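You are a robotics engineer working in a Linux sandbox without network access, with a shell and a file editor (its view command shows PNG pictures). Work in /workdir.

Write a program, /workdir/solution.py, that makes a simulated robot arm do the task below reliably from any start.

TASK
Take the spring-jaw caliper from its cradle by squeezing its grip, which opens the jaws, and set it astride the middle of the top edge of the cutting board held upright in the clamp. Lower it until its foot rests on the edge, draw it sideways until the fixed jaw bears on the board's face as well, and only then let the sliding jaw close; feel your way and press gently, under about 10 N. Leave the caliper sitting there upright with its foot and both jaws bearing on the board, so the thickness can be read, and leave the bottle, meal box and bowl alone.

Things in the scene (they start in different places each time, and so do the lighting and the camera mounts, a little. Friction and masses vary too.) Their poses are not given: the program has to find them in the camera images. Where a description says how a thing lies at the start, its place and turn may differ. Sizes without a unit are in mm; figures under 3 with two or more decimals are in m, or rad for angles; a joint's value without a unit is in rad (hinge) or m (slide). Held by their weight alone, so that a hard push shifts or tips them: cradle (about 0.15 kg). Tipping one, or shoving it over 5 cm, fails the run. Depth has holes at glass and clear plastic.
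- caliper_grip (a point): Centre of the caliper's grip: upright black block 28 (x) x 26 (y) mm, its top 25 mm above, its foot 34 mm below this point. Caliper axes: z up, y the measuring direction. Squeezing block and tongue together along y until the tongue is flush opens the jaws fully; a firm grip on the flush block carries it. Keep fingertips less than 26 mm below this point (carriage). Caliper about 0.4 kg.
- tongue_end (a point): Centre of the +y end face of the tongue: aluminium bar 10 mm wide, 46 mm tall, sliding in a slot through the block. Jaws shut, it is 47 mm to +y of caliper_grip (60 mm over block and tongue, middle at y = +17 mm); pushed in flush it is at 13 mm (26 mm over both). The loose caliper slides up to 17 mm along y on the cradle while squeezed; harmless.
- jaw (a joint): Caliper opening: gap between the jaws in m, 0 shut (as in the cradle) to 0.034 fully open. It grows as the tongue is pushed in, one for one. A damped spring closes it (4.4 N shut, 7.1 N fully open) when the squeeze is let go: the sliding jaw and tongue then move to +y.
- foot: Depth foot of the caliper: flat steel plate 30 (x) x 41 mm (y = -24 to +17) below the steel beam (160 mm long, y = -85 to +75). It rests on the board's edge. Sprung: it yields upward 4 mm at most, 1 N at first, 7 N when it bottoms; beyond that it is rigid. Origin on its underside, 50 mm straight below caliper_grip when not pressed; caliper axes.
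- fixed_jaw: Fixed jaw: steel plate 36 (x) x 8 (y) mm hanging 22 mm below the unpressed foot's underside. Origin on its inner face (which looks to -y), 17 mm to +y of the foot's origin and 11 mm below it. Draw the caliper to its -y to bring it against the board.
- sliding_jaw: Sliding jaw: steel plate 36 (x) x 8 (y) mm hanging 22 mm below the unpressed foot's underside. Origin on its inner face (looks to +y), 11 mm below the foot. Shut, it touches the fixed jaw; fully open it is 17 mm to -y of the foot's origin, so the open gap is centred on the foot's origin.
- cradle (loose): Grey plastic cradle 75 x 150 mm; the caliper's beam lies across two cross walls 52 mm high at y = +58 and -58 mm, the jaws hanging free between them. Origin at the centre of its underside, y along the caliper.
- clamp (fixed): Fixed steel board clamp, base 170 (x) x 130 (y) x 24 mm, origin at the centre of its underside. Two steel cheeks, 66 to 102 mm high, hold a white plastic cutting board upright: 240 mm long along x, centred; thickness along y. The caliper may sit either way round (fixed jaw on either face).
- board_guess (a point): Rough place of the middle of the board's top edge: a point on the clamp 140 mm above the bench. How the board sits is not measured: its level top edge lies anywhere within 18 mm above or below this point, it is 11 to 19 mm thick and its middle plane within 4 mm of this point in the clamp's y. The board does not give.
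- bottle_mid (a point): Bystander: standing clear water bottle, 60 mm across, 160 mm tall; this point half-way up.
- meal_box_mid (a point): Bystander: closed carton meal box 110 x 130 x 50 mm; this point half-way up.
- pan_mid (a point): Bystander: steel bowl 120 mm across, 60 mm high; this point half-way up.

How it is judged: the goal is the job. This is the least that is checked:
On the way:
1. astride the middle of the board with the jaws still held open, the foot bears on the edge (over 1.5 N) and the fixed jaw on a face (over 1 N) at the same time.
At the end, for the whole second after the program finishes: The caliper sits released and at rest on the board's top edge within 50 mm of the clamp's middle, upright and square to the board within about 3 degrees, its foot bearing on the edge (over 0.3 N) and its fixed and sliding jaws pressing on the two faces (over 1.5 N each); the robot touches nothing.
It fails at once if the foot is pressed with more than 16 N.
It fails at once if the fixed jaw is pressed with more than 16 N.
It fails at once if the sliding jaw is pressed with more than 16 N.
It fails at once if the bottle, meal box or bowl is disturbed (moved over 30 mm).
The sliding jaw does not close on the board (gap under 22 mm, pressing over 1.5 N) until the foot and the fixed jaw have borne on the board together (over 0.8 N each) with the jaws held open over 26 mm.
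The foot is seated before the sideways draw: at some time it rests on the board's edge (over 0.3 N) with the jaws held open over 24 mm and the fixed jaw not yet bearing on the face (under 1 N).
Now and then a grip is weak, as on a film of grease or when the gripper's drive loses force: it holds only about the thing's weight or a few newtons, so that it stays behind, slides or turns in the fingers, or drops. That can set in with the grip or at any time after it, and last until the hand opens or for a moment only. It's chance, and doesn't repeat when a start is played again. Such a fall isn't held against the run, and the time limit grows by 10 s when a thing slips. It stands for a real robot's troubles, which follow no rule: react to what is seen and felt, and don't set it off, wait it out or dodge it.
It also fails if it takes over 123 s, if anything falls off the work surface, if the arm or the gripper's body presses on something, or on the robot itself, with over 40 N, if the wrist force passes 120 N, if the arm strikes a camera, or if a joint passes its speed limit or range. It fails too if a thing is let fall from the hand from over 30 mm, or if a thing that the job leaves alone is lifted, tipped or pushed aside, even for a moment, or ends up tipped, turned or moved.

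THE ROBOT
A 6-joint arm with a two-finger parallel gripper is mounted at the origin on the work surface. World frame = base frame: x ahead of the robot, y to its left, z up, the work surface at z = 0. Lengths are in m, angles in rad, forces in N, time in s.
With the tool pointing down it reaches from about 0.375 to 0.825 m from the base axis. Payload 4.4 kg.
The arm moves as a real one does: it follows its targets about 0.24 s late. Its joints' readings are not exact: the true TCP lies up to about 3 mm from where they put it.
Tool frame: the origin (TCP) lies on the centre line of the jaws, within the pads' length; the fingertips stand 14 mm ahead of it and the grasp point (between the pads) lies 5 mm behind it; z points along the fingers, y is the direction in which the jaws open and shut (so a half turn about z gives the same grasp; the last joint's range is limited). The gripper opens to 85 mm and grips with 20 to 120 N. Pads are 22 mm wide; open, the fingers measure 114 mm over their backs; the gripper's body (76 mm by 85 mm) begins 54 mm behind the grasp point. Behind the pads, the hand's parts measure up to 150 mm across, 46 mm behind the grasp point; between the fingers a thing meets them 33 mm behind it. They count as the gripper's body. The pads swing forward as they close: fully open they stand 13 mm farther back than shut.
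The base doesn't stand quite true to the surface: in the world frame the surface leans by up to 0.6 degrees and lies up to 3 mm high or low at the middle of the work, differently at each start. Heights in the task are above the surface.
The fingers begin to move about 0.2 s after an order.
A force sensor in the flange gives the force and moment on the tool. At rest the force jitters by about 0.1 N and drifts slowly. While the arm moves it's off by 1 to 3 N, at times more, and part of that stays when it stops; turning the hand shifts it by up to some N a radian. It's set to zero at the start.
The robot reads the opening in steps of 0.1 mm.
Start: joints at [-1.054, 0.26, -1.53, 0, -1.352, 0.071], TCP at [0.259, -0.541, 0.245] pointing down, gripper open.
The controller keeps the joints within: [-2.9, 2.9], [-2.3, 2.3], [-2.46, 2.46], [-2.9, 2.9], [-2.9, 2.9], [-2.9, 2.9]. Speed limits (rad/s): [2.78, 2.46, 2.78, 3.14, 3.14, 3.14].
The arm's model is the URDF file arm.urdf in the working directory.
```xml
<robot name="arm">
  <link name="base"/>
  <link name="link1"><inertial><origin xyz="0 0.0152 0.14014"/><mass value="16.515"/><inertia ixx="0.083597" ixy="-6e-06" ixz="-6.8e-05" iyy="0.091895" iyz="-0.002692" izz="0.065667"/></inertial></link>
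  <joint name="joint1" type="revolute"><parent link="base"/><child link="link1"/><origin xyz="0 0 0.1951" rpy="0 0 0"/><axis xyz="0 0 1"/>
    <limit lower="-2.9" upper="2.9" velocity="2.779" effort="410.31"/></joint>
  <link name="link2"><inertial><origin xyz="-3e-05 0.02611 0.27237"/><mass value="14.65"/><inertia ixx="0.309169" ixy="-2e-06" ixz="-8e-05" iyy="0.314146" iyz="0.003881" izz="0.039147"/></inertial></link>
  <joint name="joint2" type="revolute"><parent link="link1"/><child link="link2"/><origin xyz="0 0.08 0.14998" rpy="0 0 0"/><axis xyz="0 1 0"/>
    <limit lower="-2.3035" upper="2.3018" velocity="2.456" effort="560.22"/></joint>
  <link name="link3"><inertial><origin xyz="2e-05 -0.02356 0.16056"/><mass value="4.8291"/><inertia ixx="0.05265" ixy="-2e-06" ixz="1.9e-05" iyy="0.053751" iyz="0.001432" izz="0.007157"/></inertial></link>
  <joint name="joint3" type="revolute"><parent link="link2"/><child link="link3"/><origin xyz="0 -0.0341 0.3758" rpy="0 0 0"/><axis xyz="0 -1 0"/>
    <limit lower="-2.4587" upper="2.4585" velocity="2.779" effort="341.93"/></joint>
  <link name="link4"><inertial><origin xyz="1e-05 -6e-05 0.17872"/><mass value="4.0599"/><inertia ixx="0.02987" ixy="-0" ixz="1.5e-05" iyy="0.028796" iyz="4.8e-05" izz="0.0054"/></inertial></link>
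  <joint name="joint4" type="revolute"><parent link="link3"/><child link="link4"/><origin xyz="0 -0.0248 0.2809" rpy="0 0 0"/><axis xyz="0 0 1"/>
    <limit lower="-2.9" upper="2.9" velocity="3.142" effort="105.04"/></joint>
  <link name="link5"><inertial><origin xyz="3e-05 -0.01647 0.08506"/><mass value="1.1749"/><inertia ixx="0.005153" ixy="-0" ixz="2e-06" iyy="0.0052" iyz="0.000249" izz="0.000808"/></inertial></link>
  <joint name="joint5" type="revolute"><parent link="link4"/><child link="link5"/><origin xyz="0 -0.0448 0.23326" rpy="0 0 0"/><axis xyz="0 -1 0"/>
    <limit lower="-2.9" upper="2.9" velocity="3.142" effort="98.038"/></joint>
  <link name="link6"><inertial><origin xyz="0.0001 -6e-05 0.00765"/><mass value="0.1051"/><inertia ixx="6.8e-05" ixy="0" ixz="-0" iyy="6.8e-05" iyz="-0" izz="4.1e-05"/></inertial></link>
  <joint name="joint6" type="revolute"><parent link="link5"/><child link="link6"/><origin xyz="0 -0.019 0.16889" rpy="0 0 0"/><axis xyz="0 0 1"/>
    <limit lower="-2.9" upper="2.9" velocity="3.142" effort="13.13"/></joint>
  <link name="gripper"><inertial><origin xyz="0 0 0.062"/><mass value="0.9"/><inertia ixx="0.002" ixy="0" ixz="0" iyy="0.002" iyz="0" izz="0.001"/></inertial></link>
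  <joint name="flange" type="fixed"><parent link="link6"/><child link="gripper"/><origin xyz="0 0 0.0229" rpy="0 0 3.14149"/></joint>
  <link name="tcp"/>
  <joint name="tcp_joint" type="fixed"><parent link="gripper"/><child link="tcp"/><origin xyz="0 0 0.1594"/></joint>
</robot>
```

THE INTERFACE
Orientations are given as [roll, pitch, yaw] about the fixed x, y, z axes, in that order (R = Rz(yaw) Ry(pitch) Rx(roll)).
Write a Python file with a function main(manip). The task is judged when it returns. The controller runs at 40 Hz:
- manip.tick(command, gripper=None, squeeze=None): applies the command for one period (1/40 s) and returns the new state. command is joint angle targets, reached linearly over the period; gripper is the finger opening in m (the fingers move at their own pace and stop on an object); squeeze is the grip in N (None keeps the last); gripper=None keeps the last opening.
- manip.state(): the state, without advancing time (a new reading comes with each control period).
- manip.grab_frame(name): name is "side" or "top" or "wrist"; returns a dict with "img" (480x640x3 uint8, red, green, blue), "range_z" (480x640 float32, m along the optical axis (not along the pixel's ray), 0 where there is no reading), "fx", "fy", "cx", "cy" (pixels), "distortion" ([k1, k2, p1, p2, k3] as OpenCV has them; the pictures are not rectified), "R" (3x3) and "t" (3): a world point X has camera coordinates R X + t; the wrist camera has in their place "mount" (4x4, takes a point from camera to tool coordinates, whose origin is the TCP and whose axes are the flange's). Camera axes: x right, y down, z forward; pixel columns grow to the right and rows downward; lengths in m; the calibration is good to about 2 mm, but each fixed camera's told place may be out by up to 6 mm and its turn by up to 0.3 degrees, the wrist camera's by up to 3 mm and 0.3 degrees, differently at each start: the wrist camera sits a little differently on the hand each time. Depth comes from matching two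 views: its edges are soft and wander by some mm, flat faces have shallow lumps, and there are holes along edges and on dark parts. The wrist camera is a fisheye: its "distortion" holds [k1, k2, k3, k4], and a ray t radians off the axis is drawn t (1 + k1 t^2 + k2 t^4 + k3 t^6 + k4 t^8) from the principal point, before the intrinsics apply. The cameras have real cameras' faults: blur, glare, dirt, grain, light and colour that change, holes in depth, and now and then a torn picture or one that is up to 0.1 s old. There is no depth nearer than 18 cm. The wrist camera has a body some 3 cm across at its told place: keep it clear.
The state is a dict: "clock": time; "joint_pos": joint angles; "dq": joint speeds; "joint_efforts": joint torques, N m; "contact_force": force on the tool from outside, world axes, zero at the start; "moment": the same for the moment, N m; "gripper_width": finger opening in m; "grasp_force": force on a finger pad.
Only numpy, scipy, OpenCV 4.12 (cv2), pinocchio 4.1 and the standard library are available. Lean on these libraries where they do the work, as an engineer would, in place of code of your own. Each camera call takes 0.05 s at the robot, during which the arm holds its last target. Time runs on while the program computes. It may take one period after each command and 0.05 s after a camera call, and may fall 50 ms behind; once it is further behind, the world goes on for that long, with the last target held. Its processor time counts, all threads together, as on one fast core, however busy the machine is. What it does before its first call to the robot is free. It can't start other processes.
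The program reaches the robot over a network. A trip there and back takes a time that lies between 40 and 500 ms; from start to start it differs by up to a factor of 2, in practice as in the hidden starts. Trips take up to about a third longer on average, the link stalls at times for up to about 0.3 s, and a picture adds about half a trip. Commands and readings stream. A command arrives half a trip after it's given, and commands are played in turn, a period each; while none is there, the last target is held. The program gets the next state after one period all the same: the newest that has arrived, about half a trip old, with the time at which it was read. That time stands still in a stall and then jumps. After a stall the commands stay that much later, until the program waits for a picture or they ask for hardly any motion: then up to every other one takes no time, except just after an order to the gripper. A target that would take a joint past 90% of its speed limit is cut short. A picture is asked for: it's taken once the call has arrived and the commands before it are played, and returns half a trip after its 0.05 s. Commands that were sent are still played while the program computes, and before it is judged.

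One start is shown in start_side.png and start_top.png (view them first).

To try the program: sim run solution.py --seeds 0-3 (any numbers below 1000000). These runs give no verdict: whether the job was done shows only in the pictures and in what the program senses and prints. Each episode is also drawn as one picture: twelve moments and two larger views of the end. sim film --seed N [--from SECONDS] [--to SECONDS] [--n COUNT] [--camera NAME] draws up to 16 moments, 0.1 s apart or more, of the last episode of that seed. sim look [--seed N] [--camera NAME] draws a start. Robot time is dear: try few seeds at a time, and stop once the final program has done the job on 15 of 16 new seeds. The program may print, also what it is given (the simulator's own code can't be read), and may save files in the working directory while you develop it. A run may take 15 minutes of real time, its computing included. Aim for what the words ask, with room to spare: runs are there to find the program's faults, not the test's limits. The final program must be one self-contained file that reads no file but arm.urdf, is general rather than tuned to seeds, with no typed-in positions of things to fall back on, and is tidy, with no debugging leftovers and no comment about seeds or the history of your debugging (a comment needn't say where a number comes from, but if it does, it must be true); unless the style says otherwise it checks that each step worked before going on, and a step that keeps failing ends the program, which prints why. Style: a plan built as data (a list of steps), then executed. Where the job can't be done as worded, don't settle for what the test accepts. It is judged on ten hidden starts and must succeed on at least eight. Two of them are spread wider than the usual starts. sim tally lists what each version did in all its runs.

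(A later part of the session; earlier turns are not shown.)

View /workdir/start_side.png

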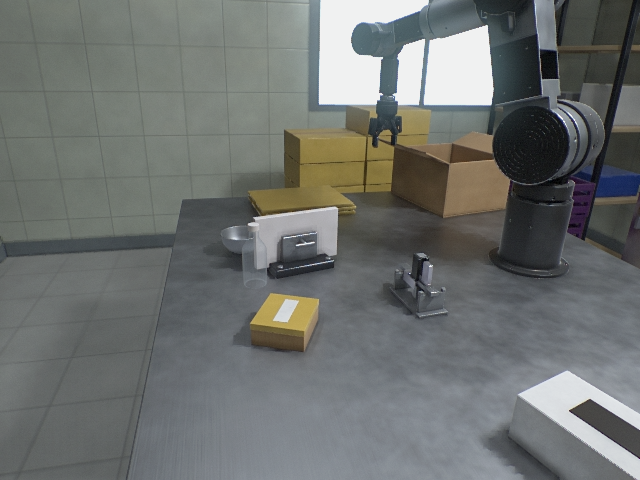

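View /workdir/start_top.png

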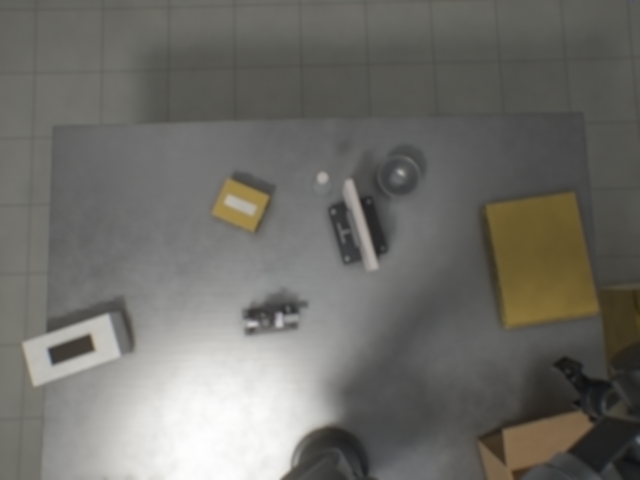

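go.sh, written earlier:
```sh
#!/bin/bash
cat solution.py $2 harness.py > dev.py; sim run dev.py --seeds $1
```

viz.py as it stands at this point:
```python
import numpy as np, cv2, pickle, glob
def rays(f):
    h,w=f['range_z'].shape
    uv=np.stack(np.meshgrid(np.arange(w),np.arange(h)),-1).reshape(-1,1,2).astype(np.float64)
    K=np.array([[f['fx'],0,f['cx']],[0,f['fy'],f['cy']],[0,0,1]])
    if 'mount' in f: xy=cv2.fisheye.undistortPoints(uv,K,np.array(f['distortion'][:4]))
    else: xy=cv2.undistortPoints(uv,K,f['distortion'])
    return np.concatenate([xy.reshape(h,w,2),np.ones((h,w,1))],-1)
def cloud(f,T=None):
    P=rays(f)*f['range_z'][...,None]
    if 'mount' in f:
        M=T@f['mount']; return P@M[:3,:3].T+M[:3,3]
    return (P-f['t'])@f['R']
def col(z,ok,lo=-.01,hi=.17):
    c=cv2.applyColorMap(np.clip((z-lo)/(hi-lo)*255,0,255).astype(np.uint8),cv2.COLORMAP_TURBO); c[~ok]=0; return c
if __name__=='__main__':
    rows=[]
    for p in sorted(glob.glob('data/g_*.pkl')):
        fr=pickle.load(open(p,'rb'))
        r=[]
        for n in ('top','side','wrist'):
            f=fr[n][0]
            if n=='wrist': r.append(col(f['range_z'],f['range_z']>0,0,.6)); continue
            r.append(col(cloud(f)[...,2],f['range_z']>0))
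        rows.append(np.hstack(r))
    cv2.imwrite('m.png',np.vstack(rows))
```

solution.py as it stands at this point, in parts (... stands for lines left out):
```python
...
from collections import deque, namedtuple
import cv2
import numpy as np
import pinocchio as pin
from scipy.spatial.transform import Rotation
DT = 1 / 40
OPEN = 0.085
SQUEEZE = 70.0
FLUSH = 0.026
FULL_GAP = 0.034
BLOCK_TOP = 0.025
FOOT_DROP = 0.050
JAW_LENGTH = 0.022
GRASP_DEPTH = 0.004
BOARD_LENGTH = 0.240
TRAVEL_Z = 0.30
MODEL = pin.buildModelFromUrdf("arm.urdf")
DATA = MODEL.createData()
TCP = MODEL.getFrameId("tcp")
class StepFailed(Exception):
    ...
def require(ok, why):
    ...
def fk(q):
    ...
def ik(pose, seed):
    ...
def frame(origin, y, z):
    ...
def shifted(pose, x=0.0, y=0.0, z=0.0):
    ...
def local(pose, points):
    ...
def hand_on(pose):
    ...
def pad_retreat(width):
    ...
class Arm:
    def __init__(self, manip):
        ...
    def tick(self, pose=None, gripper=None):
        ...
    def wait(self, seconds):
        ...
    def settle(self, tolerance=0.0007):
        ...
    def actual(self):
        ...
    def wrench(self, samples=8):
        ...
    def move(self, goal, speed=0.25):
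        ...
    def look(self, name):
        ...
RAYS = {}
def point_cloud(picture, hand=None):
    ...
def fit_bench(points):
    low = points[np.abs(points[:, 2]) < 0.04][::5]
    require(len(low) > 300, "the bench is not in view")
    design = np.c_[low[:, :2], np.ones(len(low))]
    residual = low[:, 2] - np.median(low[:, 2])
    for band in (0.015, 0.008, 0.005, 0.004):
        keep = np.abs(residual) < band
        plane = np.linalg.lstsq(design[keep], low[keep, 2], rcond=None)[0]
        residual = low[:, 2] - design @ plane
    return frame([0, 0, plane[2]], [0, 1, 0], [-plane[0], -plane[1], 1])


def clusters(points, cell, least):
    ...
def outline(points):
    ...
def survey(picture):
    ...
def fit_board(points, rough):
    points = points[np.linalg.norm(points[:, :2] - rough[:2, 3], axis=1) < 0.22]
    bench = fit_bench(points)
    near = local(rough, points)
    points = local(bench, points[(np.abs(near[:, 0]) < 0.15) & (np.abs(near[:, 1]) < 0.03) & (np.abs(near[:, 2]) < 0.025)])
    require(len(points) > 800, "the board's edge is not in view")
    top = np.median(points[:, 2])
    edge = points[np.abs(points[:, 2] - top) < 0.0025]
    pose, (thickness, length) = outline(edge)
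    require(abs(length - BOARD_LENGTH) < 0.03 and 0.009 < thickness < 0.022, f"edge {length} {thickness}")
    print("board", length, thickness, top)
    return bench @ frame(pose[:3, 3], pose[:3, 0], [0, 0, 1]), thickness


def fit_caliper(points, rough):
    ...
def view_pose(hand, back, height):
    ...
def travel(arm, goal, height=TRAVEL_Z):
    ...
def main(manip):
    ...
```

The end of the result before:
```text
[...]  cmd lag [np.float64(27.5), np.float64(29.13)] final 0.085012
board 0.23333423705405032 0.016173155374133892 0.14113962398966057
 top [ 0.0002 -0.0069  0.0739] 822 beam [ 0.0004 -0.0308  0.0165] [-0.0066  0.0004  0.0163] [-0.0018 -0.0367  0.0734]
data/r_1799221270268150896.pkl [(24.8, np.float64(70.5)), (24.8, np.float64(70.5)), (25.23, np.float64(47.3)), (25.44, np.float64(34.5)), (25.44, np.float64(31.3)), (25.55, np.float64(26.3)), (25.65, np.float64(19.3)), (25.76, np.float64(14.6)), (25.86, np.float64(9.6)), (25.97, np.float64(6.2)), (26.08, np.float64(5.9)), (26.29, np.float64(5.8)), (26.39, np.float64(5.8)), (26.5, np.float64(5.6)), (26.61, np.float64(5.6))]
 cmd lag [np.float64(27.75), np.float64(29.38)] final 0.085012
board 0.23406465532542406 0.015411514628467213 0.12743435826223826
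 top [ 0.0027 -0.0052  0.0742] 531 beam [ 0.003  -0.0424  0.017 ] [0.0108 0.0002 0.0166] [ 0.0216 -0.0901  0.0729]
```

```bash
cd /workdir; cp solution.py v1.py; cat > solution.py <<'E'
"""Take a spring-jaw caliper from its cradle and leave it measuring a clamped cutting board.

The job is the list PLAN near the end of the file; main() executes it. Poses are 4x4 matrices in
the world frame. A caliper pose has its origin at caliper_grip; a board pose has its origin at the
middle of the top edge, x along the edge and z up. Units are m, rad, N and s.
"""
from collections import Counter, deque, namedtuple

import cv2
import numpy as np
import pinocchio as pin
from scipy.spatial.transform import Rotation

# Robot
DT = 1 / 40
OPEN = 0.085
SQUEEZE = 70.0
JOINT_LIMITS = np.array([2.9, 2.3, 2.46, 2.9, 2.9, 2.9]) - 0.03
CAMERA_IN_HAND = np.array([0.064, 0.023, -0.129])
TRAVEL_HEIGHT = 0.27      # of the TCP: the carried caliper clears the board and the bottle

# Caliper and board
FLUSH = 0.026             # width over block and tongue with the jaws fully open
FULL_GAP = 0.034
BLOCK_TOP = 0.025         # above caliper_grip
TONGUE_TOP = 0.0185       # above caliper_grip
BEAM_TOP = 0.0325         # below caliper_grip
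BEAM_ENDS = (-0.085, 0.075)
FOOT_DROP = 0.050         # below caliper_grip
JAW_LENGTH = 0.022
FOOT_PRELOAD = 1.0
FOOT_STIFFNESS = 1500.0
BOARD_LENGTH = 0.240

# Handling
GRASP_HEIGHT = 0.013      # TCP above caliper_grip: keeps the held beam within the depth camera's range
CRADLE_SLIDE = 0.021      # the open caliper's carriage clears the cradle's wall this far to +y
EASED = 0.0259            # fingers just keep the tongue flush, and the caliper can rock between them
JAW_CLEARANCE = 0.006     # fixed jaw to board while lowering
FOOT_FORCE = 3.3
JAW_FORCE = 1.5           # over and above what the foot's friction can account for
FOOT_FRICTION = 0.4
MAX_FAILURES = 3

MODEL = pin.buildModelFromUrdf("arm.urdf")
DATA = MODEL.createData()
TCP = MODEL.getFrameId("tcp")
RAYS = {}


class StepFailed(Exception):
    """A step's check did not pass."""


def require(ok, why):
    if not ok:
        raise StepFailed(why)


# ---------------------------------------------------------------- geometry

def fk(q):
    pin.framesForwardKinematics(MODEL, DATA, np.asarray(q, float))
    return DATA.oMf[TCP].homogeneous.copy()


def ik(pose, seed):
    q, goal = np.array(seed, float), pin.SE3(pose)
    for _ in range(50):
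        error = pin.log6(pin.SE3(fk(q)).actInv(goal)).vector
        if np.linalg.norm(error) < 1e-7:
            require(np.all(np.abs(q) < JOINT_LIMITS), "a joint would pass its range")
            return q
        step = np.linalg.lstsq(pin.computeFrameJacobian(MODEL, DATA, q, TCP), error, rcond=1e-4)[0]
        q += step * min(1.0, 0.3 / np.abs(step).max())
    raise StepFailed("the pose is out of reach")


def frame(origin, y, z=(0, 0, 1)):
    """The pose with this z axis whose y axis lies as near to the given one as it can."""
    z = np.asarray(z, float) / np.linalg.norm(z)
    x = np.cross(y, z)
    x /= np.linalg.norm(x)
    pose = np.eye(4)
    pose[:3] = np.c_[x, np.cross(z, x), z, origin]
    return pose


def shifted(pose, x=0.0, y=0.0, z=0.0):
    """The pose moved along its own axes."""
    moved = pose.copy()
    moved[:3, 3] += pose[:3, :3] @ [x, y, z]
    return moved


def local(pose, points):
    return (points - pose[:3, 3]) @ pose[:3, :3]


def angle(a, b):
    return np.arccos(np.clip(a @ b, -1, 1))


def hand_over(pose):
    """The hand pointing down the pose's z, opening along its y, camera away from the base."""
    hand = frame(pose[:3, 3], pose[:3, 1], -pose[:3, 2])
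    if hand[:2, 0] @ pose[:2, 3] < 0:
        hand[:3, :2] *= -1
    return hand


def viewpoint(pose, height, ahead=0.0):
    """The hand pose that puts the wrist camera above the pose's origin."""
    return shifted(hand_over(pose), *([ahead, 0, -height] - CAMERA_IN_HAND))


def pad_retreat(width):
    """How far the pads, which swing on an arc, stand behind their place on the flush block."""
    reach = np.sqrt(0.057 ** 2 - (np.array([FLUSH, width]) / 2 - 0.006) ** 2)
    return reach[0] - reach[1]


# ---------------------------------------------------------------- perception

def point_cloud(picture, hand=np.eye(4)):
    depth = picture["range_z"]
    key = (picture["fx"], picture["fy"])
    if key not in RAYS:
        camera = np.array([[picture["fx"], 0, picture["cx"]], [0, picture["fy"], picture["cy"]], [0, 0, 1]])
        pixels = np.indices(depth.shape[::-1], float).T.reshape(-1, 1, 2)
        undistort = cv2.fisheye.undistortPoints if "mount" in picture else cv2.undistortPoints
        flat = undistort(pixels, camera, np.asarray(picture["distortion"], float))
        RAYS[key] = np.dstack([flat.reshape(*depth.shape, 2), np.ones(depth.shape)])
    points = RAYS[key][depth > 0] * depth[depth > 0, None]
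    if "mount" in picture:
        return local(np.linalg.inv(hand @ picture["mount"]), points)
    return (points - picture["t"]) @ picture["R"]


def within(points, x=None, y=None, z=None):
    """The points inside the given (low, high) ranges."""
    for axis, span in enumerate((x, y, z)):
        if span is not None:
            points = points[(points[:, axis] > span[0]) & (points[:, axis] < span[1])]
    return points


def around(points, pose, radius):
    return points[np.linalg.norm(points[:, :2] - pose[:2, 3], axis=1) < radius]


def fit_plane(points, bands):
    """A pose on the roughly level plane through most of the points, refitted in narrowing bands."""
    design = np.c_[points[:, :2], np.ones(len(points))]
    residual = points[:, 2] - np.median(points[:, 2])
    for band in bands:
        keep = np.abs(residual) < band
        plane = np.linalg.lstsq(design[keep], points[keep, 2], rcond=None)[0]
        residual = points[:, 2] - design @ plane
    return frame([0, 0, plane[2]], [0, 1, 0], [-plane[0], -plane[1], 1])


def fit_bench(points):
    low = within(points, z=(-0.04, 0.04))[::5]
    require(len(low) > 300, "the bench is not in view")
    return fit_plane(low, (0.015, 0.008, 0.005, 0.004))


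def clusters(points, cell, least):
    """Groups of at least `least` points that hang together seen from above, largest first."""
    if len(points) < least:
        return []
    index = ((points[:, :2] - points[:, :2].min(axis=0)) / cell).astype(int)
    grid = np.zeros(index.max(axis=0) + 1, np.uint8)
    grid[tuple(index.T)] = 1
    labels = cv2.connectedComponents(grid)[1][tuple(index.T)]
    counts = np.bincount(labels)
    return [points[labels == i] for i in np.argsort(-counts) if counts[i] >= least]


def outline(points):
    """Centre pose (y along the long side), width and length of a level patch."""
    along = np.r_[np.linalg.eigh(np.cov(points[:, :2].T))[1][:, 1], 0]
    pose = frame(points.mean(axis=0), along)
    low, high = np.percentile(local(pose, points)[:, :2], [1, 99], axis=0)
    return shifted(pose, *(low + high) / 2), *((high - low) / 0.98)


def crests(points):
    """Outlines of the tops of things that stand about as high as the board or the caliper's grip."""
    reach = np.hypot(points[:, 0], points[:, 1])
    points = points[(reach > 0.25) & (reach < 0.95) & (points[:, 0] > 0.1)]
    points = local(fit_bench(points), points)
    for blob in clusters(within(points, z=(0.092, 0.25)), 0.006, 30):
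        top = np.percentile(blob[:, 2], 90)
        pose, width, length = outline(blob[blob[:, 2] > top - 0.025])
        pose[2, 3] = top
        if top < 0.175:
            yield pose, width, length


def spot_board(points):
    found = [(abs(length - BOARD_LENGTH), pose) for pose, width, length in crests(points)
             if abs(length - BOARD_LENGTH) < 0.06 and width < 0.045 and pose[2, 3] > 0.105]
    require(found, "no board in the top picture")
    pose = min(found, key=lambda entry: entry[0])[1]
    return frame(pose[:3, 3], pose[:3, 0])


def spot_caliper(points):
    found = [(abs(pose[2, 3] - 0.118), pose) for pose, width, length in crests(points)
             if 0.02 < length < 0.09 and width < 0.05 and 0.1 < pose[2, 3] < 0.14]
    require(found, "no upright caliper in the top picture")
    return min(found, key=lambda entry: entry[0])[1]


def fit_board(points, rough):
    """Pose and thickness of the board from a close view of its top edge."""
    points = around(points, rough, 0.22)
    bench = fit_bench(points)
    near = within(local(rough, points), (-0.15, 0.15), (-0.03, 0.03), (-0.025, 0.025))
    require(len(near) > 800, "the board's edge is not in view")
    near = local(np.linalg.inv(rough) @ bench, near)
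    edge = near[np.abs(near[:, 2] - np.median(near[:, 2])) < 0.0025]
    pose, thickness, length = outline(edge)
    require(abs(length - BOARD_LENGTH) < 0.03 and 0.009 < thickness < 0.022,
            f"an edge of {length:.3f} by {thickness:.3f} m is not the board's")
    return bench @ frame(pose[:3, 3], pose[:3, 0]), thickness


def fit_caliper(points, rough):
    """Pose and jaw gap of the free caliper from a close view of its block, tongue and beam."""
    points = local(rough, around(points, rough, 0.13))
    tall = within(points, (-0.06, 0.06), (-0.07, 0.07), (-0.02, 0.03))
    require(len(tall) > 400, "the caliper's grip is not in view")
    top = np.median(tall[:, 2])
    blocks = clusters(within(tall, z=(top - 0.003, top + 0.003)), 0.002, 300)
    require(blocks, "the grip block is not in view")
    pose = frame(blocks[0].mean(axis=0) - [0, 0, BLOCK_TOP], [0, 1, 0])
    level = within(local(pose, tall), z=(TONGUE_TOP - 0.003, TONGUE_TOP + 0.003))
    tongues = clusters(level[np.hypot(level[:, 0], level[:, 1]) > 0.02], 0.002, 30)
    require(tongues, "the tongue is not in view")
    gap = FULL_GAP + FLUSH / 2 - np.percentile(np.linalg.norm(tongues[0][:, :2], axis=1), 97)
    pose = pose @ frame([0, 0, 0], tongues[0].mean(axis=0))

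    beam = within(local(pose, points), x=(-0.016, 0.016), z=(-BEAM_TOP - 0.007, -BEAM_TOP + 0.007))
    tail = within(beam, y=(-0.082, -0.066))
    require(len(tail) > 40, "the beam is not in view")
    tail = np.median(tail, axis=0) + [0, 0, BEAM_TOP]
    flat = within(beam, x=(tail[0] - 0.007, tail[0] + 0.007), y=(-0.082, -0.066))
    return rough @ pose @ frame([0, 0, 0], -tail, np.cross(fit_plane(flat, (0.004, 0.002))[:3, 0], -tail)), gap


def fit_held(points, expected):
    """Pose of the held caliper from the two ends of its beam; all in the hand's frame."""
    points = within(local(expected, points), (-0.05, 0.05), (-0.1, 0.1), (-BEAM_TOP - 0.04, -BEAM_TOP + 0.012))
    nose = within(points, y=(0.05, 0.07))
    require(len(nose) > 120, "the beam is not where a held caliper's would be")
    level = np.percentile(nose[:, 2], 75)
    nose = within(nose, z=(level - 0.005, level + 0.004))
    middle = np.mean(np.percentile(nose[:, 0], [3, 97]))
    plane = fit_plane(within(nose, x=(middle - 0.007, middle + 0.007)), (0.003, 0.0015))
    top = frame([middle, 0, np.median(nose[:, 2])], [0, 1, 0], plane[:3, 2] * [1, 0, 1])
    beam = within(local(top, points), x=(-0.008, 0.008), z=(-0.0025, 0.0025))
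    ends = np.percentile(beam[:, 1], [0.5, 99.5])
    require(abs(np.ptp(ends) - np.ptp(BEAM_ENDS)) < 0.006, "the held beam's ends are not both in view")
    return expected @ shifted(top, y=np.mean(ends - BEAM_ENDS), z=BEAM_TOP)


# ---------------------------------------------------------------- the arm

class Arm:
    """Streams Cartesian targets and keeps the latest readings."""

    def __init__(self, manip):
        self.manip = manip
        self.state = manip.state()
        self.q = np.array(self.state["joint_pos"], float)
        self.target = fk(self.q)
        self.forces = deque([self.state["contact_force"]], maxlen=20)
        self.stale_ticks = 0

    @property
    def pose(self):
        return fk(self.state["joint_pos"])

    @property
    def width(self):
        return self.state["gripper_width"]

    def force(self, samples=4):
        return np.mean(list(self.forces)[-samples:], axis=0)

    def tick(self, target=None, gripper=None):
        if target is not None:
            self.q, self.target = ik(target, self.q), target
        clock = self.state["clock"]
        self.state = self.manip.tick(self.q, gripper=gripper, squeeze=None if gripper is None else SQUEEZE)
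        if self.state["clock"] > clock:
            self.forces.append(self.state["contact_force"])
            self.stale_ticks = 0
        else:
            self.stale_ticks += 1

    def wait(self, seconds):
        """Hold still until the readings have advanced by this long."""
        end = self.state["clock"] + seconds
        while self.state["clock"] < end:
            self.tick()

    def settle(self):
        """Hold still until the arm has caught up with its target."""
        for _ in range(round(2.5 / DT)):
            self.tick()
            if (np.linalg.norm(self.pose[:3, 3] - self.target[:3, 3]) < 0.0012
                    and np.abs(self.state["dq"]).max() < 0.012):
                return

    def move(self, goal, speed=0.25, check=None):
        """Minimum-jerk straight move at this mean speed; check() is called every period."""
        start = self.target
        shift = goal[:3, 3] - start[:3, 3]
        turn = Rotation.from_matrix(goal[:3, :3] @ start[:3, :3].T).as_rotvec()
        if np.linalg.norm(shift) + 0.1 * np.linalg.norm(turn) < 1e-4:
            return
        ticks = round(max(np.linalg.norm(shift) / speed, np.linalg.norm(turn) / 0.7, 0.6) / DT)
        for u in np.arange(1, ticks + 1) / ticks:
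            s = u ** 3 * (10 - 15 * u + 6 * u * u)
            pose = np.eye(4)
            pose[:3, :3] = Rotation.from_rotvec(s * turn).as_matrix() @ start[:3, :3]
            pose[:3, 3] = start[:3, 3] + s * shift
            self.tick(pose)
            if check:
                check()

    def travel(self, goal, speed=0.25, check=None):
        """Go up, across and down to the goal, and settle there."""
        for pose, pace in ((self.target, speed / 2), (goal, speed)):
            via = pose.copy()
            via[2, 3] = max(TRAVEL_HEIGHT, pose[2, 3])
            self.move(via, pace, check)
        self.move(goal, speed / 2, check)
        self.settle()

    def creep(self, direction, speed, distance, arrived):
        """Advance until arrived() is true, pausing while the link stalls; False if it never is."""
        while distance > 0:
            if arrived():
                return True
            step = speed * DT if self.stale_ticks < 2 else 0.0
            target = self.target.copy()
            target[:3, 3] += step * direction
            self.tick(target)
            distance -= step
        return False

    def scan(self, camera, in_hand=False):
        """A point cloud in the world frame, or in the hand's."""
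        picture = self.manip.grab_frame(camera)
        self.tick()
        return point_cloud(picture, np.eye(4) if in_hand else self.pose)


# ---------------------------------------------------------------- the steps

class Job:
    """The steps of the plan and what they have found out so far."""

    def __init__(self, manip):
        self.arm = Arm(manip)
        self.board = self.thickness = None
        self.caliper_top = None   # rough pose of the top of the free caliper's block
        self.caliper = self.gap = None
        self.pick = None          # the caliper's pose when squeezed flush where it was picked up
        self.held = None          # the caliper's pose in the hand
        self.seat = None          # its pose when the foot just touches, before the draw
        self.free_force = None    # the force reading with the caliper hanging free
        self.touch_height = None  # of the hand over the board when the foot just touches

    def note(self, text):
        print(f"{self.arm.state['clock']:6.1f} s  {text}")

    def survey(self):
        points = self.arm.scan("top")
        self.board, self.caliper_top = spot_board(points), spot_caliper(points)

    def measure_board(self):
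        self.arm.travel(viewpoint(self.board, 0.24, -0.04))
        self.board, self.thickness = fit_board(self.arm.scan("wrist"), self.board)
        self.note(f"the board is about {1000 * self.thickness:.0f} mm thick")

    def measure_caliper(self):
        self.arm.travel(viewpoint(self.caliper_top, 0.21, 0.01))
        points = self.arm.scan("wrist")
        up = fit_bench(around(points, self.caliper_top, 0.25))[:3, 2]
        pose, self.gap = fit_caliper(points, frame(self.caliper_top[:3, 3], self.caliper_top[:3, 1], up))
        self.note(f"caliper tilt {np.degrees(local(frame([0,0,0],pose[:3,1],up),pose[:3,2])[:2])} gap {self.gap:.4f}")
        self.caliper = frame(pose[:3, 3], pose[:3, 1], up)
        self.caliper_top = shifted(self.caliper, z=BLOCK_TOP)

    def squeeze(self):
        """Close on block and tongue, rising so that the swinging pads do not press the caliper down."""
        arm, caliper = self.arm, self.caliper
        slide = CRADLE_SLIDE
        if self.pick is not None:
            slide = np.clip(local(caliper, self.pick[:3, 3])[1], 0.004, CRADLE_SLIDE)
        self.pick = shifted(caliper, y=slide)
        span = FLUSH + FULL_GAP - np.clip(self.gap, 0, FULL_GAP)

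        def hand(width):
            y = np.interp(width, [FLUSH, span], [slide, (span - FLUSH) / 2])
            return hand_over(shifted(caliper, y=y, z=GRASP_HEIGHT - pad_retreat(width)))

        arm.move(shifted(hand(OPEN), z=-0.04), 0.12)
        arm.move(hand(OPEN), 0.04)
        arm.settle()
        for width in np.arange(OPEN, FLUSH, -0.025 * DT):
            arm.tick(hand(width), gripper=width)
        arm.tick(hand(FLUSH), gripper=FLUSH - 0.008)
        arm.wait(1.0)
        self.held = np.linalg.inv(hand(FLUSH)) @ self.pick
        self.check_grip()

    def check_grip(self):
        require(abs(self.arm.width - FLUSH) < 0.003,
                f"the fingers stand {1000 * self.arm.width:.1f} mm apart, not on the flush block")

    def check_hold(self):
        """Measure how the caliper sits in the hand."""
        self.check_grip()
        side = np.sign(self.held[1, 1])
        nominal = frame([0, 0, GRASP_HEIGHT], [0, side, 0], [0, 0, -1])
        self.held = fit_held(self.arm.scan("wrist", in_hand=True), nominal)
        self.note(f"held {1000*self.held[:3,3]} pitch {np.degrees(self.held[0,2]):.2f} F {self.arm.force(10)} g {self.arm.state['grasp_force']:.0f}")
        require(self.held[2, 3] < GRASP_HEIGHT + 0.008, "the caliper has slid in the fingers")

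    def lift(self):
        self.arm.move(shifted(self.arm.target, z=-0.02), 0.025)
        self.arm.settle()
        self.check_hold()

    def hand_for(self, caliper):
        return caliper @ np.linalg.inv(self.held)

    def plan_seat(self):
        across = self.board[:3, 1] * np.sign(hand_over(self.board)[:3, 1] @ self.board[:3, 1] * self.held[1, 1])
        edge = frame(self.board[:3, 3], across, self.board[:3, 2])
        self.seat = shifted(edge, y=self.thickness / 2 + JAW_CLEARANCE - FULL_GAP / 2, z=FOOT_DROP)

    def carry(self):
        self.plan_seat()
        self.arm.travel(self.hand_for(shifted(self.seat, z=JAW_LENGTH + 0.02)), 0.18, self.check_grip)

    def straddle(self):
        self.check_hold()
        self.arm.move(self.hand_for(shifted(self.seat, z=JAW_LENGTH + 0.01)), 0.03, self.check_grip)
        self.arm.move(self.hand_for(shifted(self.seat, z=0.004)), 0.018, self.check_grip)
        self.arm.settle()

    def load(self, samples=4):
        """The board's force on the caliper, in the caliper's axes."""
        return (self.arm.force(samples) - self.free_force) @ self.seat[:3, :3]

    def height(self):
        return local(self.seat, self.arm.pose[:3, 3])[2]

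    def seat_foot(self):
        arm, up = self.arm, self.seat[:3, 2]
        arm.wait(0.4)
        self.free_force = arm.force(14)
        require(arm.creep(-up, 0.002, 0.010, lambda: self.load()[2] > 1.2), "the foot did not meet the edge")
        arm.wait(0.9)
        pressed = self.load(8)[2]
        self.note(f"foot {self.load(8)} at {1000*local(self.seat,(arm.pose@self.held)[:3,3])}")
        require(FOOT_PRELOAD < pressed < 7, f"the foot bears {pressed:.1f} N")
        self.touch_height = self.height() + (pressed - FOOT_PRELOAD) / FOOT_STIFFNESS
        target = arm.target.copy()
        sink = local(self.seat, target[:3, 3])[2] - self.touch_height + (FOOT_FORCE - FOOT_PRELOAD) / FOOT_STIFFNESS
        target[:3, 3] -= sink * up
        arm.tick(target, gripper=EASED)

    def draw(self):
        arm, inward = self.arm, -self.seat[:3, 1]

        def bears(samples=3):
            return self.load(samples)[1] > JAW_FORCE + FOOT_FRICTION * FOOT_FORCE

        arm.creep(inward, 0.0015, JAW_CLEARANCE - 0.0025, lambda: False)
        for _ in range(4):
            require(arm.creep(inward, 0.0007, 0.007, bears), "the fixed jaw did not meet the face")
            arm.wait(0.7)
            self.note(f"jaw {self.load(8)} at {1000*local(self.seat,(arm.pose@self.held)[:3,3])} sunk {1000*(self.touch_height-self.height()):.2f} g {arm.state['grasp_force']:.0f}")
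            if bears(8):
                return
        raise StepFailed("the fixed jaw does not stay on the face")

    def close_jaw(self):
        """Open the fingers while the hand follows, so that the block stays put and only the tongue moves."""
        arm = self.arm
        start = arm.target @ self.held
        closed = FLUSH + FULL_GAP - self.thickness
        for t in np.arange(0, (closed + 0.008 - EASED) / 0.005, DT):
            width = EASED + 0.005 * t
            follow = min(width, closed)
            lead = np.interp(t, [0, 0.15, 0.6, 1.2], [0, 0.002, 0.002, -0.001])
            arm.tick(self.hand_for(shifted(start, y=(follow - FLUSH) / 2 + lead, z=-pad_retreat(follow))), gripper=width)
        arm.tick(gripper=OPEN)
        arm.wait(1.0)
        require(arm.width > OPEN - 0.005, "the fingers did not open")
        self.caliper_top = shifted(start, z=BLOCK_TOP)

    def inspect(self):
        self.arm.move(shifted(self.arm.target, z=-0.04), 0.05)
        self.arm.move(viewpoint(self.caliper_top, 0.21, 0.01), 0.1)
        self.arm.settle()
        pose, gap = fit_caliper(self.arm.scan("wrist"), frame(self.caliper_top[:3, 3], self.seat[:3, 1], self.seat[:3, 2]))
        rel = np.linalg.inv(self.seat) @ pose
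        self.note(f"final {1000*rel[:3,3]} rot {Rotation.from_matrix(rel[:3,:3]).as_rotvec(degrees=True)} gap {gap:.4f}")


Step = namedtuple("Step", "name action")
PLAN = [Step(n, getattr(Job, n)) for n in "survey measure_board measure_caliper squeeze lift carry straddle seat_foot draw close_jaw inspect".split()]


def main(manip):
    job = Job(manip)
    for step in PLAN:
        try:
            step.action(job)
        except StepFailed as why:
            job.note(f"FAILED {step.name}: {why}")
            job.arm.wait(1.5)
            for c in ("wrist", "top", "side"):
                job.arm.scan(c)
            return
E
python - <<'E'
import pickle,glob,numpy as np, solution as S
from scipy.spatial.transform import Rotation as R
np.set_printoptions(precision=4,suppress=True,linewidth=170)
for p in sorted(glob.glob('data/g_*.pkl')):
    for f in pickle.load(open(p,'rb'))['top']:
        P=S.point_cloud(f); print([(c[:3,3],round(w,3),round(l,3)) for c,w,l in S.crests(P)])
for p in sorted(glob.glob('data/r_*.pkl')):
    l,f=pickle.load(open(p,'rb'))
    P=S.point_cloud(f[0][1]); b=S.spot_board(P); c=S.spot_caliper(P)
    W=[(x[1],S.fk(x[2]['joint_pos'])) for x in f if x[0]=='wrist']
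    b,t=S.fit_board(S.point_cloud(*W[0]),b); c,g=S.fit_caliper(S.point_cloud(*W[1]),S.frame(c[:3,3],c[:3,1],b[:3,2]))
    print(t,g,c[:3,3],np.degrees(c[:3,:2].T@b[:3,2]))
    for w,T in W[2:-1]:
        try:
            h=S.fit_held(S.point_cloud(w),S.frame([0,0,.013],[0,-1,0],[0,0,-1])); print('  held',h[:3,3],np.degrees(h[0,2]))
        except S.StepFailed as e: print(' ',e)
    c,g=S.fit_caliper(S.point_cloud(*W[-1]),S.shifted(b,z=.075)); rel=np.linalg.inv(b)@c; print(' final',g,rel[:3,3],R.from_matrix(rel[:3,:3]).as_euler('xyz',degrees=True))
E
```

```text
[(array([0.5104, 0.2712, 0.1269]), np.float64(0.021), np.float64(0.236)), (array([ 0.5576, -0.1844,  0.1197]), np.float64(0.026), np.float64(0.054)), (array([ 0.767 , -0.0022,  0.1602]), np.float64(0.025), np.float64(0.032))]
[(array([0.5113, 0.2719, 0.1265]), np.float64(0.02), np.float64(0.23)), (array([ 0.5529, -0.1981,  0.1185]), np.float64(0.025), np.float64(0.035)), (array([ 0.7646, -0.0013,  0.162 ]), np.float64(0.024), np.float64(0.028))]
[(array([0.511 , 0.271 , 0.1273]), np.float64(0.022), np.float64(0.231)), (array([ 0.5579, -0.185 ,  0.1178]), np.float64(0.026), np.float64(0.056)), (array([ 0.7652, -0.001 ,  0.1627]), np.float64(0.025), np.float64(0.03))]
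[(array([ 0.4926, -0.2023,  0.1411]), np.float64(0.025), np.float64(0.235)), (array([0.5388, 0.3519, 0.1175]), np.float64(0.02), np.float64(0.065)), (array([0.7627, 0.0206, 0.1641]), np.float64(0.023), np.float64(0.031))]
[(array([ 0.4907, -0.2036,  0.1413]), np.float64(0.022), np.float64(0.232)), (array([0.5399, 0.3525, 0.1207]), np.float64(0.021), np.float64(0.063)), (array([0.7618, 0.0209, 0.1641]), np.float64(0.026), np.float64(0.029))]
[(array([ 0.4922, -0.2038,  0.1418]), np.float64(0.023), np.float64(0.24)), (array([0.5404, 0.3523, 0.1191]), np.float64(0.024), np.float64(0.063)), (array([0.7615, 0.0213, 0.1635]), np.float64(0.026), np.float64(0.03))]
[(array([0.6162, 0.2815, 0.1192]), np.float64(0.02), np.float64(0.231)), (array([ 0.5443, -0.2026,  0.1181]), np.float64(0.025), np.float64(0.06)), (array([ 0.7934, -0.0046,  0.1618]), np.float64(0.025), np.float64(0.028))]
[(array([0.6151, 0.2829, 0.1178]), np.float64(0.02), np.float64(0.231)), (array([ 0.5441, -0.2173,  0.1196]), np.float64(0.021), np.float64(0.028)), (array([ 0.7928, -0.0042,  0.162 ]), np.float64(0.024), np.float64(0.027))]
[(array([0.6156, 0.2832, 0.119 ]), np.float64(0.019), np.float64(0.233)), (array([ 0.5468, -0.216 ,  0.1188]), np.float64(0.024), np.float64(0.028)), (array([ 0.7904, -0.0045,  0.1623]), np.float64(0.022), np.float64(0.024))]
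0.010263122748855451 0.001584306792558221 [ 0.5422 -0.2158  0.0978] [-0.4759 -0.0371]
  the beam is not where a held caliper's would be
  the beam is not where a held caliper's would be
  the beam is not where a held caliper's would be
  the beam is not where a held caliper's would be
  the beam is not where a held caliper's would be
 final 0.012262581266346037 [ 0.     -0.0101  0.0492] [ 0.0192  0.0498 -0.0213]
0.016188201286874544 0.0017721017925825117 [0.5347 0.3285 0.0963] [ 0.217  -0.0602]
  the beam is not where a held caliper's would be
  the beam is not where a held caliper's would be
  the beam is not where a held caliper's would be
  the beam is not where a held caliper's would be
  the beam is not where a held caliper's would be
 final 0.0182554529801604 [ 0.001  -0.0079  0.0487] [ 0.1115  2.4747 -0.3912]
0.016173200110825348 0.0012950812247641552 [0.5348 0.3285 0.0964] [0.7301 0.0558]
  held [ 0.0011 -0.0024  0.0114] 0.07841252953759377
  held [ 0.0003 -0.0024  0.0114] -1.1603958825306295
  held [ 0.0011 -0.0025  0.0114] 0.3471788128468856
  held [ 0.0009 -0.0029  0.0109] -0.03606416016711892
 final 0.01798727622889247 [ 0.0004 -0.0079  0.0491] [-0.1305  1.4037 -0.075 ]
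0.015411450864246596 0.0011936523611573574 [ 0.5482 -0.2     0.0933] [-0.1096  0.2018]
  held [ 0.0029 -0.0004  0.0113] 0.6919219192967634
  held [ 0.0028 -0.0003  0.0113] 0.16627681443613834
  held [ 0.0021 -0.0001  0.0113] -0.4677224784350519
  held [ 0.002  -0.0007  0.011 ] -0.7831506784972863
 final 0.016953367291927268 [ 0.0026 -0.0075  0.05  ] [ 0.1116  0.2341 -0.6265]
```

```bash
cd /workdir; python - <<'E'
s=open('solution.py').read()
a=s.index('def fit_caliper('); b=s.index('# ---------------------------------------------------------------- the arm')
s=s[:a]+'''def fit_grip(points, rough):
    """Pose and jaw gap of the free, upright caliper from a close view of its block and tongue."""
    tall = within(local(rough, points), (-0.06, 0.06), (-0.07, 0.07), (0.005, 0.055))
    require(len(tall) > 400, "the caliper's grip is not in view")
    top = np.median(tall[:, 2])
    blocks = clusters(within(tall, z=(top - 0.003, top + 0.003)), 0.002, 300)
    require(blocks, "the grip block is not in view")
    pose = frame(blocks[0].mean(axis=0) - [0, 0, BLOCK_TOP], [0, 1, 0])
    level = within(local(pose, tall), z=(TONGUE_TOP - 0.003, TONGUE_TOP + 0.003))
    tongues = clusters(level[np.hypot(level[:, 0], level[:, 1]) > 0.02], 0.002, 30)
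    require(tongues, "the tongue is not in view")
    gap = FULL_GAP + FLUSH / 2 - np.percentile(np.linalg.norm(tongues[0][:, :2], axis=1), 99)
    return rough @ pose @ frame([0, 0, 0], tongues[0].mean(axis=0)), gap


def beam_patch(points, y):
    """The points on top of the beam within this range of y, and the middle of that patch."""
    patch = within(points, y=y)
    require(len(patch) > 40, "an end of the beam is not where it should be")
    level = np.percentile(patch[:, 2], 70)
    patch = within(patch, z=(level - 0.005, level + 0.004))
    patch = patch[np.abs(local(fit_plane(patch, (0.003, 0.0015)), patch)[:, 2]) < 0.0015]
    require(len(patch) > 30, "an end of the beam is not flat enough to measure")
    return patch, np.mean(np.percentile(patch, [4, 96], axis=0), axis=0)


def fit_beam(points, rough):
    """Pose of the caliper from the two ends of its beam, given one good to a few mm along y."""
    points = within(local(rough, points), (-0.04, 0.04), (-0.1, 0.1), (-BEAM_TOP - 0.03, -BEAM_TOP + 0.012))
    nose, nose_middle = beam_patch(points, (0.052, 0.085))
    offset = np.percentile(nose[:, 1], 99) - BEAM_ENDS[1]
    points = within(points, x=(nose_middle[0] - 0.02, nose_middle[0] + 0.02),
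                    z=(nose_middle[2] - 0.01, nose_middle[2] + 0.01))
    tail, tail_middle = beam_patch(points, (offset - 0.09, offset - 0.077))
    tail_offset = np.percentile(tail[:, 1], 2) - BEAM_ENDS[0]
    require(abs(offset - tail_offset) < 0.005, "the beam's ends are not both in view")
    along = nose_middle - tail_middle
    origin = tail_middle + along * ((offset + tail_offset) / 2 - tail_middle[1]) / along[1]
    axis = frame(origin, along, np.cross([1, 0, 0], along))
    flat = within(local(axis, np.vstack([nose, tail])), x=(-0.0075, 0.0075))
    require(len(flat) > 40, "too little of the beam is in view")
    roll = np.polyfit(flat[:, 0], flat[:, 2], 1)[0]
    return shifted(rough @ axis @ frame([0, 0, 0], [0, 1, 0], [-roll, 0, 1]), z=BEAM_TOP)


'''+s[b:]
open('solution.py','w').write(s)
E
cat > t1.py <<'E'
import pickle,glob,numpy as np, solution as S
from scipy.spatial.transform import Rotation as R
np.set_printoptions(precision=2,suppress=True,linewidth=170)
e=lambda T:R.from_matrix(T[:3,:3]).as_euler('xyz',degrees=True)
for p in sorted(glob.glob('data/r_*.pkl'))[:4]:
    l,f=pickle.load(open(p,'rb'))
    P=S.point_cloud(f[0][1]); b=S.spot_board(P); c=S.spot_caliper(P)
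    W=[(x[1],S.fk(x[2]['joint_pos'])) for x in f if x[0]=='wrist']
    b,t=S.fit_board(S.point_cloud(*W[0]),b); c,g=S.fit_grip(S.point_cloud(*W[1]),S.shifted(S.frame(c[:3,3],c[:3,1],b[:3,2]),z=-.025))
    print(t,g)
    for w,T in W[2:-1]:
        try:
            n=S.frame([0,0,.013],[0,-1,0],[0,0,-1]); h=np.linalg.inv(n)@S.fit_beam(S.point_cloud(w),n); print('  held',h[:3,3]*1e3,e(h))
        except S.StepFailed as x: print(' ',x)
    P=S.point_cloud(*W[-1]); c,g=S.fit_grip(P,S.shifted(b,z=.05)); c2=S.fit_beam(P,c)
    for x in (c,c2): rel=np.linalg.inv(b)@x; print(' final',g,rel[:3,3]*1e3,e(rel))
E
python t1.py
```

```text
0.010263122748855451 0.000791462078817258
  an end of the beam is not where it should be
  an end of the beam is not where it should be
  an end of the beam is not where it should be
  an end of the beam is not where it should be
  an end of the beam is not where it should be
 final 0.011646048408798251 [  0.05 -10.13  49.19] [ 0.    0.   -0.08]
 final 0.011646048408798251 [  0.12 -11.05  49.05] [ 0.37 -0.42  0.23]
0.016188201286874544 0.0009701490560009504
  an end of the beam is not where it should be
  an end of the beam is not where it should be
  an end of the beam is not where it should be
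  an end of the beam is not where it should be
  an end of the beam is not where it should be
 final 0.018039933898090124 [ 1.02 -7.91 48.72] [-0.    0.   -0.05]
 final 0.018039933898090124 [ 1.33 -8.32 48.43] [ 0.22  0.68 -0.42]
0.016173200110825348 0.0008567678447635244
  held [0.89 2.   1.36] [ 0.24  0.29 -0.02]
  held [0.67 2.16 1.28] [ 0.21 -0.26  0.03]
  held [1.25 2.32 1.39] [0.14 1.02 0.01]
  held [0.74 2.47 1.39] [ 0.56  0.15 -0.2 ]
 final 0.01771007105453274 [ 0.42 -7.88 49.05] [0.   0.   1.18]
 final 0.01771007105453274 [-1.24 -8.33 49.07] [ 0.14 -2.02 -0.2 ]
0.015411450864246596 0.0005256249421841039
  held [2.32 0.25 1.54] [ 0.06  0.18 -0.14]
  held [ 3.24 -0.22  1.44] [0.19 0.65 0.47]
  held [ 2.5  -0.22  1.48] [ 0.2  -0.09  0.24]
  held [1.93 0.53 1.69] [ 0.33 -0.69  0.8 ]
 final 0.016696837502296183 [ 2.56 -7.5  50.02] [0.   0.   1.43]
 final 0.016696837502296183 [ 2.25 -8.48 49.78] [ 0.39 -0.22  0.05]
```

```bash
cd /workdir; python - <<'E'
s=open('solution.py').read()
a=s.index('    def measure_caliper('); b=s.index('    def squeeze(')
s=s[:a]+'''    def measure_caliper(self):
        self.arm.travel(viewpoint(self.caliper, 0.235, 0.01))
        rough = frame(self.caliper[:3, 3], self.caliper[:3, 1], self.board[:3, 2])
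        self.caliper, self.gap = fit_grip(self.arm.scan("wrist"), rough)

'''+s[b:]
s=s.replace("self.board, self.caliper_top = spot","self.board, self.caliper = spot").replace("        self.caliper_top = None   # rough pose of the top of the free caliper's block\n","")
s=s.replace('''    require(found, "no upright caliper in the top picture")
    return min(found, key=lambda entry: entry[0])[1]''','''    require(found, "no upright caliper in the top picture")
    return shifted(min(found, key=lambda entry: entry[0])[1], z=-BLOCK_TOP)''')
a=s.index('        self.held = fit_held('); b=s.index('        self.note(f"held')
s=s[:a]+'''        fits = [fit_beam(self.arm.scan("wrist", in_hand=True), nominal)]
        while len(fits) < 4 and abs(np.mean(fits, axis=0)[0, 2]) > PITCH_NOISE:
            fits.append(fit_beam(self.arm.scan("wrist", in_hand=True), nominal))
        pitch = np.mean(fits, axis=0)[0, 2]
        beam = np.mean([shifted(fit, z=-BEAM_TOP)[:3, 3] for fit in fits], axis=0)
        up = [pitch if abs(pitch) > PITCH_NOISE else 0, 0, -1]
        self.held = shifted(frame(beam, [0, side, 0], up), z=BEAM_TOP)
'''+s[b:]
s=s.replace("MAX_FAILURES = 3","PITCH_NOISE = 0.025       # a smaller turn in the fingers is not told apart from depth noise\nMAX_FAILURES = 3")
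s=s.replace("        self.caliper_top = shifted(start, z=BLOCK_TOP)","        self.caliper = frame(start[:3, 3], self.seat[:3, 1], self.seat[:3, 2])")
a=s.index('        self.arm.move(viewpoint(self.caliper_top'); b=s.index('Step = namedtuple')
s=s[:a]+'''        self.arm.move(viewpoint(self.caliper, 0.235, 0.01), 0.1)
        self.arm.settle()
        points = self.arm.scan("wrist")
        self.caliper, self.gap = fit_grip(points, self.caliper)
        beam = shifted(fit_beam(points, self.caliper), z=-BEAM_TOP)
        pose = frame(self.caliper[:3, 3], beam[:3, 1], np.cross(np.cross(beam[:3, 1], shifted(self.caliper, z=BLOCK_TOP)[:3, 3] - beam[:3, 3]), beam[:3, 1]))
        rel = np.linalg.inv(self.seat) @ pose
        self.note(f"final {1000*rel[:3,3]} rot {Rotation.from_matrix(rel[:3,:3]).as_rotvec(degrees=True)} gap {self.gap:.4f}")


'''+s[b:]
s=s.replace('''        self.check_hold()
        self.arm.move(self.hand_for(shifted(self.seat, z=JAW_LENGTH + 0.01))''','''        self.check_hold()
        self.free_force = self.arm.force(10)
        self.arm.move(self.hand_for(shifted(self.seat, z=JAW_LENGTH + 0.01))''')
s=s.replace('''        self.free_force = arm.force(14)
''','''        if np.linalg.norm(self.load(14)) < 1.5:
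            self.free_force = arm.force(14)
''')
open('solution.py','w').write(s)
E
./go.sh 10-17
```

```text
seed 10: ran (48.73 s, 0.06 s of it while the program computed)
  peaks (forces smoothed over 0.04 s; joint_speed as a share of its limit): {'wrist_N': 5.82, 'joint_speed': 0.45}
  printed:
    LOG data/r_1799221595783050970.pkl
       6.2 s  the board is about 15 mm thick
      18.9 s  held [ 3.2047 -2.3252 12.1716] pitch 0.00 F [ 0.7487 -2.9339 -3.9699] g 69
      25.1 s  held [ 2.9726 -2.2346 12.3167] pitch 0.00 F [ 0.428  -2.4453 -3.4966] g 69
      31.0 s  foot [0.0614 0.656  3.2678] at [0.0229 0.1353 0.2942]
      37.8 s  jaw [-1.0934  5.5991  3.1786] at [ 0.0422 -5.8502  0.1178] sunk 1.69 g 10
      47.1 s  final [-1.5701 -4.0267  0.2107] rot [ 0.2348 -0.3595 -0.0879] gap 0.0175
seed 11: ran (48.43 s, 0.06 s of it while the program computed)
  peaks (forces smoothed over 0.04 s; joint_speed as a share of its limit): {'wrist_N': 5.66, 'joint_speed': 0.56}
  printed:
    LOG data/r_1799221595768710609.pkl
       6.3 s  the board is about 12 mm thick
      18.7 s  held [ 4.4093  0.3066 11.7815] pitch 0.00 F [ 1.9957  0.1437 -4.0372] g 70
      24.9 s  held [ 3.512   0.0387 11.7199] pitch 0.00 F [ 1.7048  0.2011 -3.8193] g 70
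      30.7 s  foot [-0.4951 -0.356   2.796 ] at [ 0.1263 -0.0011  0.3416]
      36.9 s  jaw [1.1257 5.4834 1.522 ] at [-0.3519 -5.3356  0.0471] sunk 1.49 g 10
      46.8 s  final [-1.2877 -5.4867 -0.3015] rot [ 0.1789 -0.0913  0.0953] gap 0.0138
seed 12: ran (46.78 s, 0.07 s of it while the program computed)
  peaks (forces smoothed over 0.04 s; joint_speed as a share of its limit): {'wrist_N': 4.94, 'joint_speed': 0.36}
  printed:
    LOG data/r_1799221595768617789.pkl
       4.3 s  the board is about 12 mm thick
      15.7 s  held [ 3.2251 -0.4176 11.406 ] pitch 0.00 F [ 0.7626 -1.4779 -4.5966] g 70
      20.9 s  held [ 3.3311 -0.1968 11.4511] pitch 0.00 F [ 0.9275 -1.21   -3.8175] g 70
      27.1 s  foot [ 0.6013 -0.0785  3.5849] at [-0.0049  0.1337 -0.7395]
      35.4 s  jaw [0.9929 2.8967 1.8798] at [-0.0253 -6.9576 -0.4488] sunk 1.43 g 6
      45.2 s  final [-1.5519 -5.0315 -0.8578] rot [ 0.4667 -0.2805 -0.2163] gap 0.0136
seed 13: ran (48.1 s, 0.07 s of it while the program computed)
  peaks (forces smoothed over 0.04 s; joint_speed as a share of its limit): {'wrist_N': 4.91, 'joint_speed': 0.37}
  printed:
    LOG data/r_1799221595786847946.pkl
       4.8 s  the board is about 13 mm thick
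      16.6 s  held [ 1.4145  1.2648 12.296 ] pitch 0.00 F [ 0.7446 -2.3524 -4.1463] g 70
      22.4 s  held [ 1.5649  1.3472 12.2712] pitch 0.00 F [ 1.2419 -3.1715 -3.9403] g 70
      28.7 s  foot [ 0.486  -0.0793  3.7511] at [ 0.0625 -0.2264 -1.1684]
      36.9 s  jaw [1.1467 4.6316 3.8144] at [-0.7045 -6.8493 -1.4294] sunk 2.09 g 9
      46.5 s  final [-0.5334 -5.4871 -0.9834] rot [ 0.1135  0.1608 -0.1635] gap 0.0156
seed 14: ran (46.53 s, 0.06 s of it while the program computed)
  peaks (forces smoothed over 0.04 s; joint_speed as a share of its limit): {'wrist_N': 5.28, 'joint_speed': 0.35}
  printed:
    LOG data/r_1799221634616399856.pkl
       4.7 s  the board is about 16 mm thick
      16.3 s  held [ 2.7251  0.4905 11.7138] pitch 0.00 F [ 0.6846  0.19   -4.6057] g 70
      21.9 s  held [ 2.5793  0.3259 11.5485] pitch 0.00 F [ 0.9117  0.2733 -4.4818] g 70
      27.8 s  foot [ 1.0213 -0.793   3.5609] at [-0.0484 -0.1775 -0.0934]
      36.0 s  jaw [-0.6555  2.8214  3.775 ] at [ 0.1422 -7.1511 -0.1817] sunk 1.80 g 7
      45.0 s  final [-1.2709 -5.4035 -0.178 ] rot [ 0.3302 -0.5682 -0.2171] gap 0.0181
seed 15: ran (48.95 s)
  peaks (forces smoothed over 0.04 s; joint_speed as a share of its limit): {'wrist_N': 4.66, 'joint_speed': 0.52}
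  printed:
    LOG data/r_1799221635670042226.pkl
       6.3 s  the board is about 18 mm thick
      19.2 s  held [ 0.1646 -3.0631 12.2791] pitch 0.00 F [-1.6886  0.1765 -4.2643] g 70
      25.1 s  held [ 0.0636 -2.9072 12.2514] pitch 0.00 F [-2.5231  0.0912 -3.9596] g 70
      31.1 s  foot [0.4748 0.567  3.4477] at [-0.0209  0.1485  0.283 ]
      38.3 s  jaw [0.4217 3.2358 2.6994] at [-0.3084 -6.3688  0.422 ] sunk 1.49 g 7
      47.3 s  final [-1.662  -5.0657 -0.1177] rot [ 0.2017 -0.7229  0.0996] gap 0.0197
seed 16: ran (47.99 s, 0.06 s of it while the program computed)
  peaks (forces smoothed over 0.04 s; joint_speed as a share of its limit): {'wrist_N': 5.54, 'joint_speed': 0.36}
  printed:
    LOG data/r_1799221636604926500.pkl
       5.0 s  the board is about 15 mm thick
      17.1 s  held [ 1.6102 -0.8334 11.6535] pitch 0.00 F [ 4.3156  6.9651 -4.5224] g 70
      23.2 s  held [ 1.7338 -0.9495 11.7482] pitch 0.00 F [ 3.479   2.1103 -4.3916] g 70
      29.4 s  foot [-0.1122 -0.4751  3.6996] at [ 0.0449  0.4527 -0.4729]
      37.0 s  jaw [-0.0809  4.8292  1.9861] at [-0.1143 -6.441  -0.3687] sunk 1.69 g 9
      46.3 s  final [-0.4737 -5.196  -1.043 ] rot [ 0.2113  0.2958 -0.1767] gap 0.0170
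seed 17: ran (47.19 s, 0.05 s of it while the program computed)
  peaks (forces smoothed over 0.04 s; joint_speed as a share of its limit): {'wrist_N': 5.16, 'joint_speed': 0.45}
  printed:
    LOG data/r_1799221638512584092.pkl
       5.8 s  the board is about 18 mm thick
      17.7 s  held [ 2.2885 -0.4077 11.8691] pitch 0.00 F [-2.5631 -2.1064 -4.4118] g 70
      23.4 s  held [ 2.5342 -0.3569 11.9657] pitch 0.00 F [-2.4022 -1.6426 -4.2545] g 70
      29.4 s  foot [-0.3716  0.1516  2.3838] at [-0.0518  0.2029 -0.2573]
      37.0 s  jaw [0.4768 4.6649 3.9126] at [-0.118  -6.5862 -1.1299] sunk 1.79 g 8
      45.6 s  final [-1.416  -5.2993 -1.1257] rot [ 0.2777 -0.0934  0.0401] gap 0.0197
seed 10 drawn, picture: /workdir/pics/film_18_10.png
seed 11 drawn, picture: /workdir/pics/film_18_11.png
seed 12 drawn, picture: /workdir/pics/film_18_12.png
seed 13 drawn, picture: /workdir/pics/film_18_13.png
seed 14 drawn, picture: /workdir/pics/film_18_14.png
seed 15 drawn, picture: /workdir/pics/film_18_15.png
seed 16 drawn, picture: /workdir/pics/film_18_16.png
seed 17 drawn, picture: /workdir/pics/film_18_17.png
8 run
```

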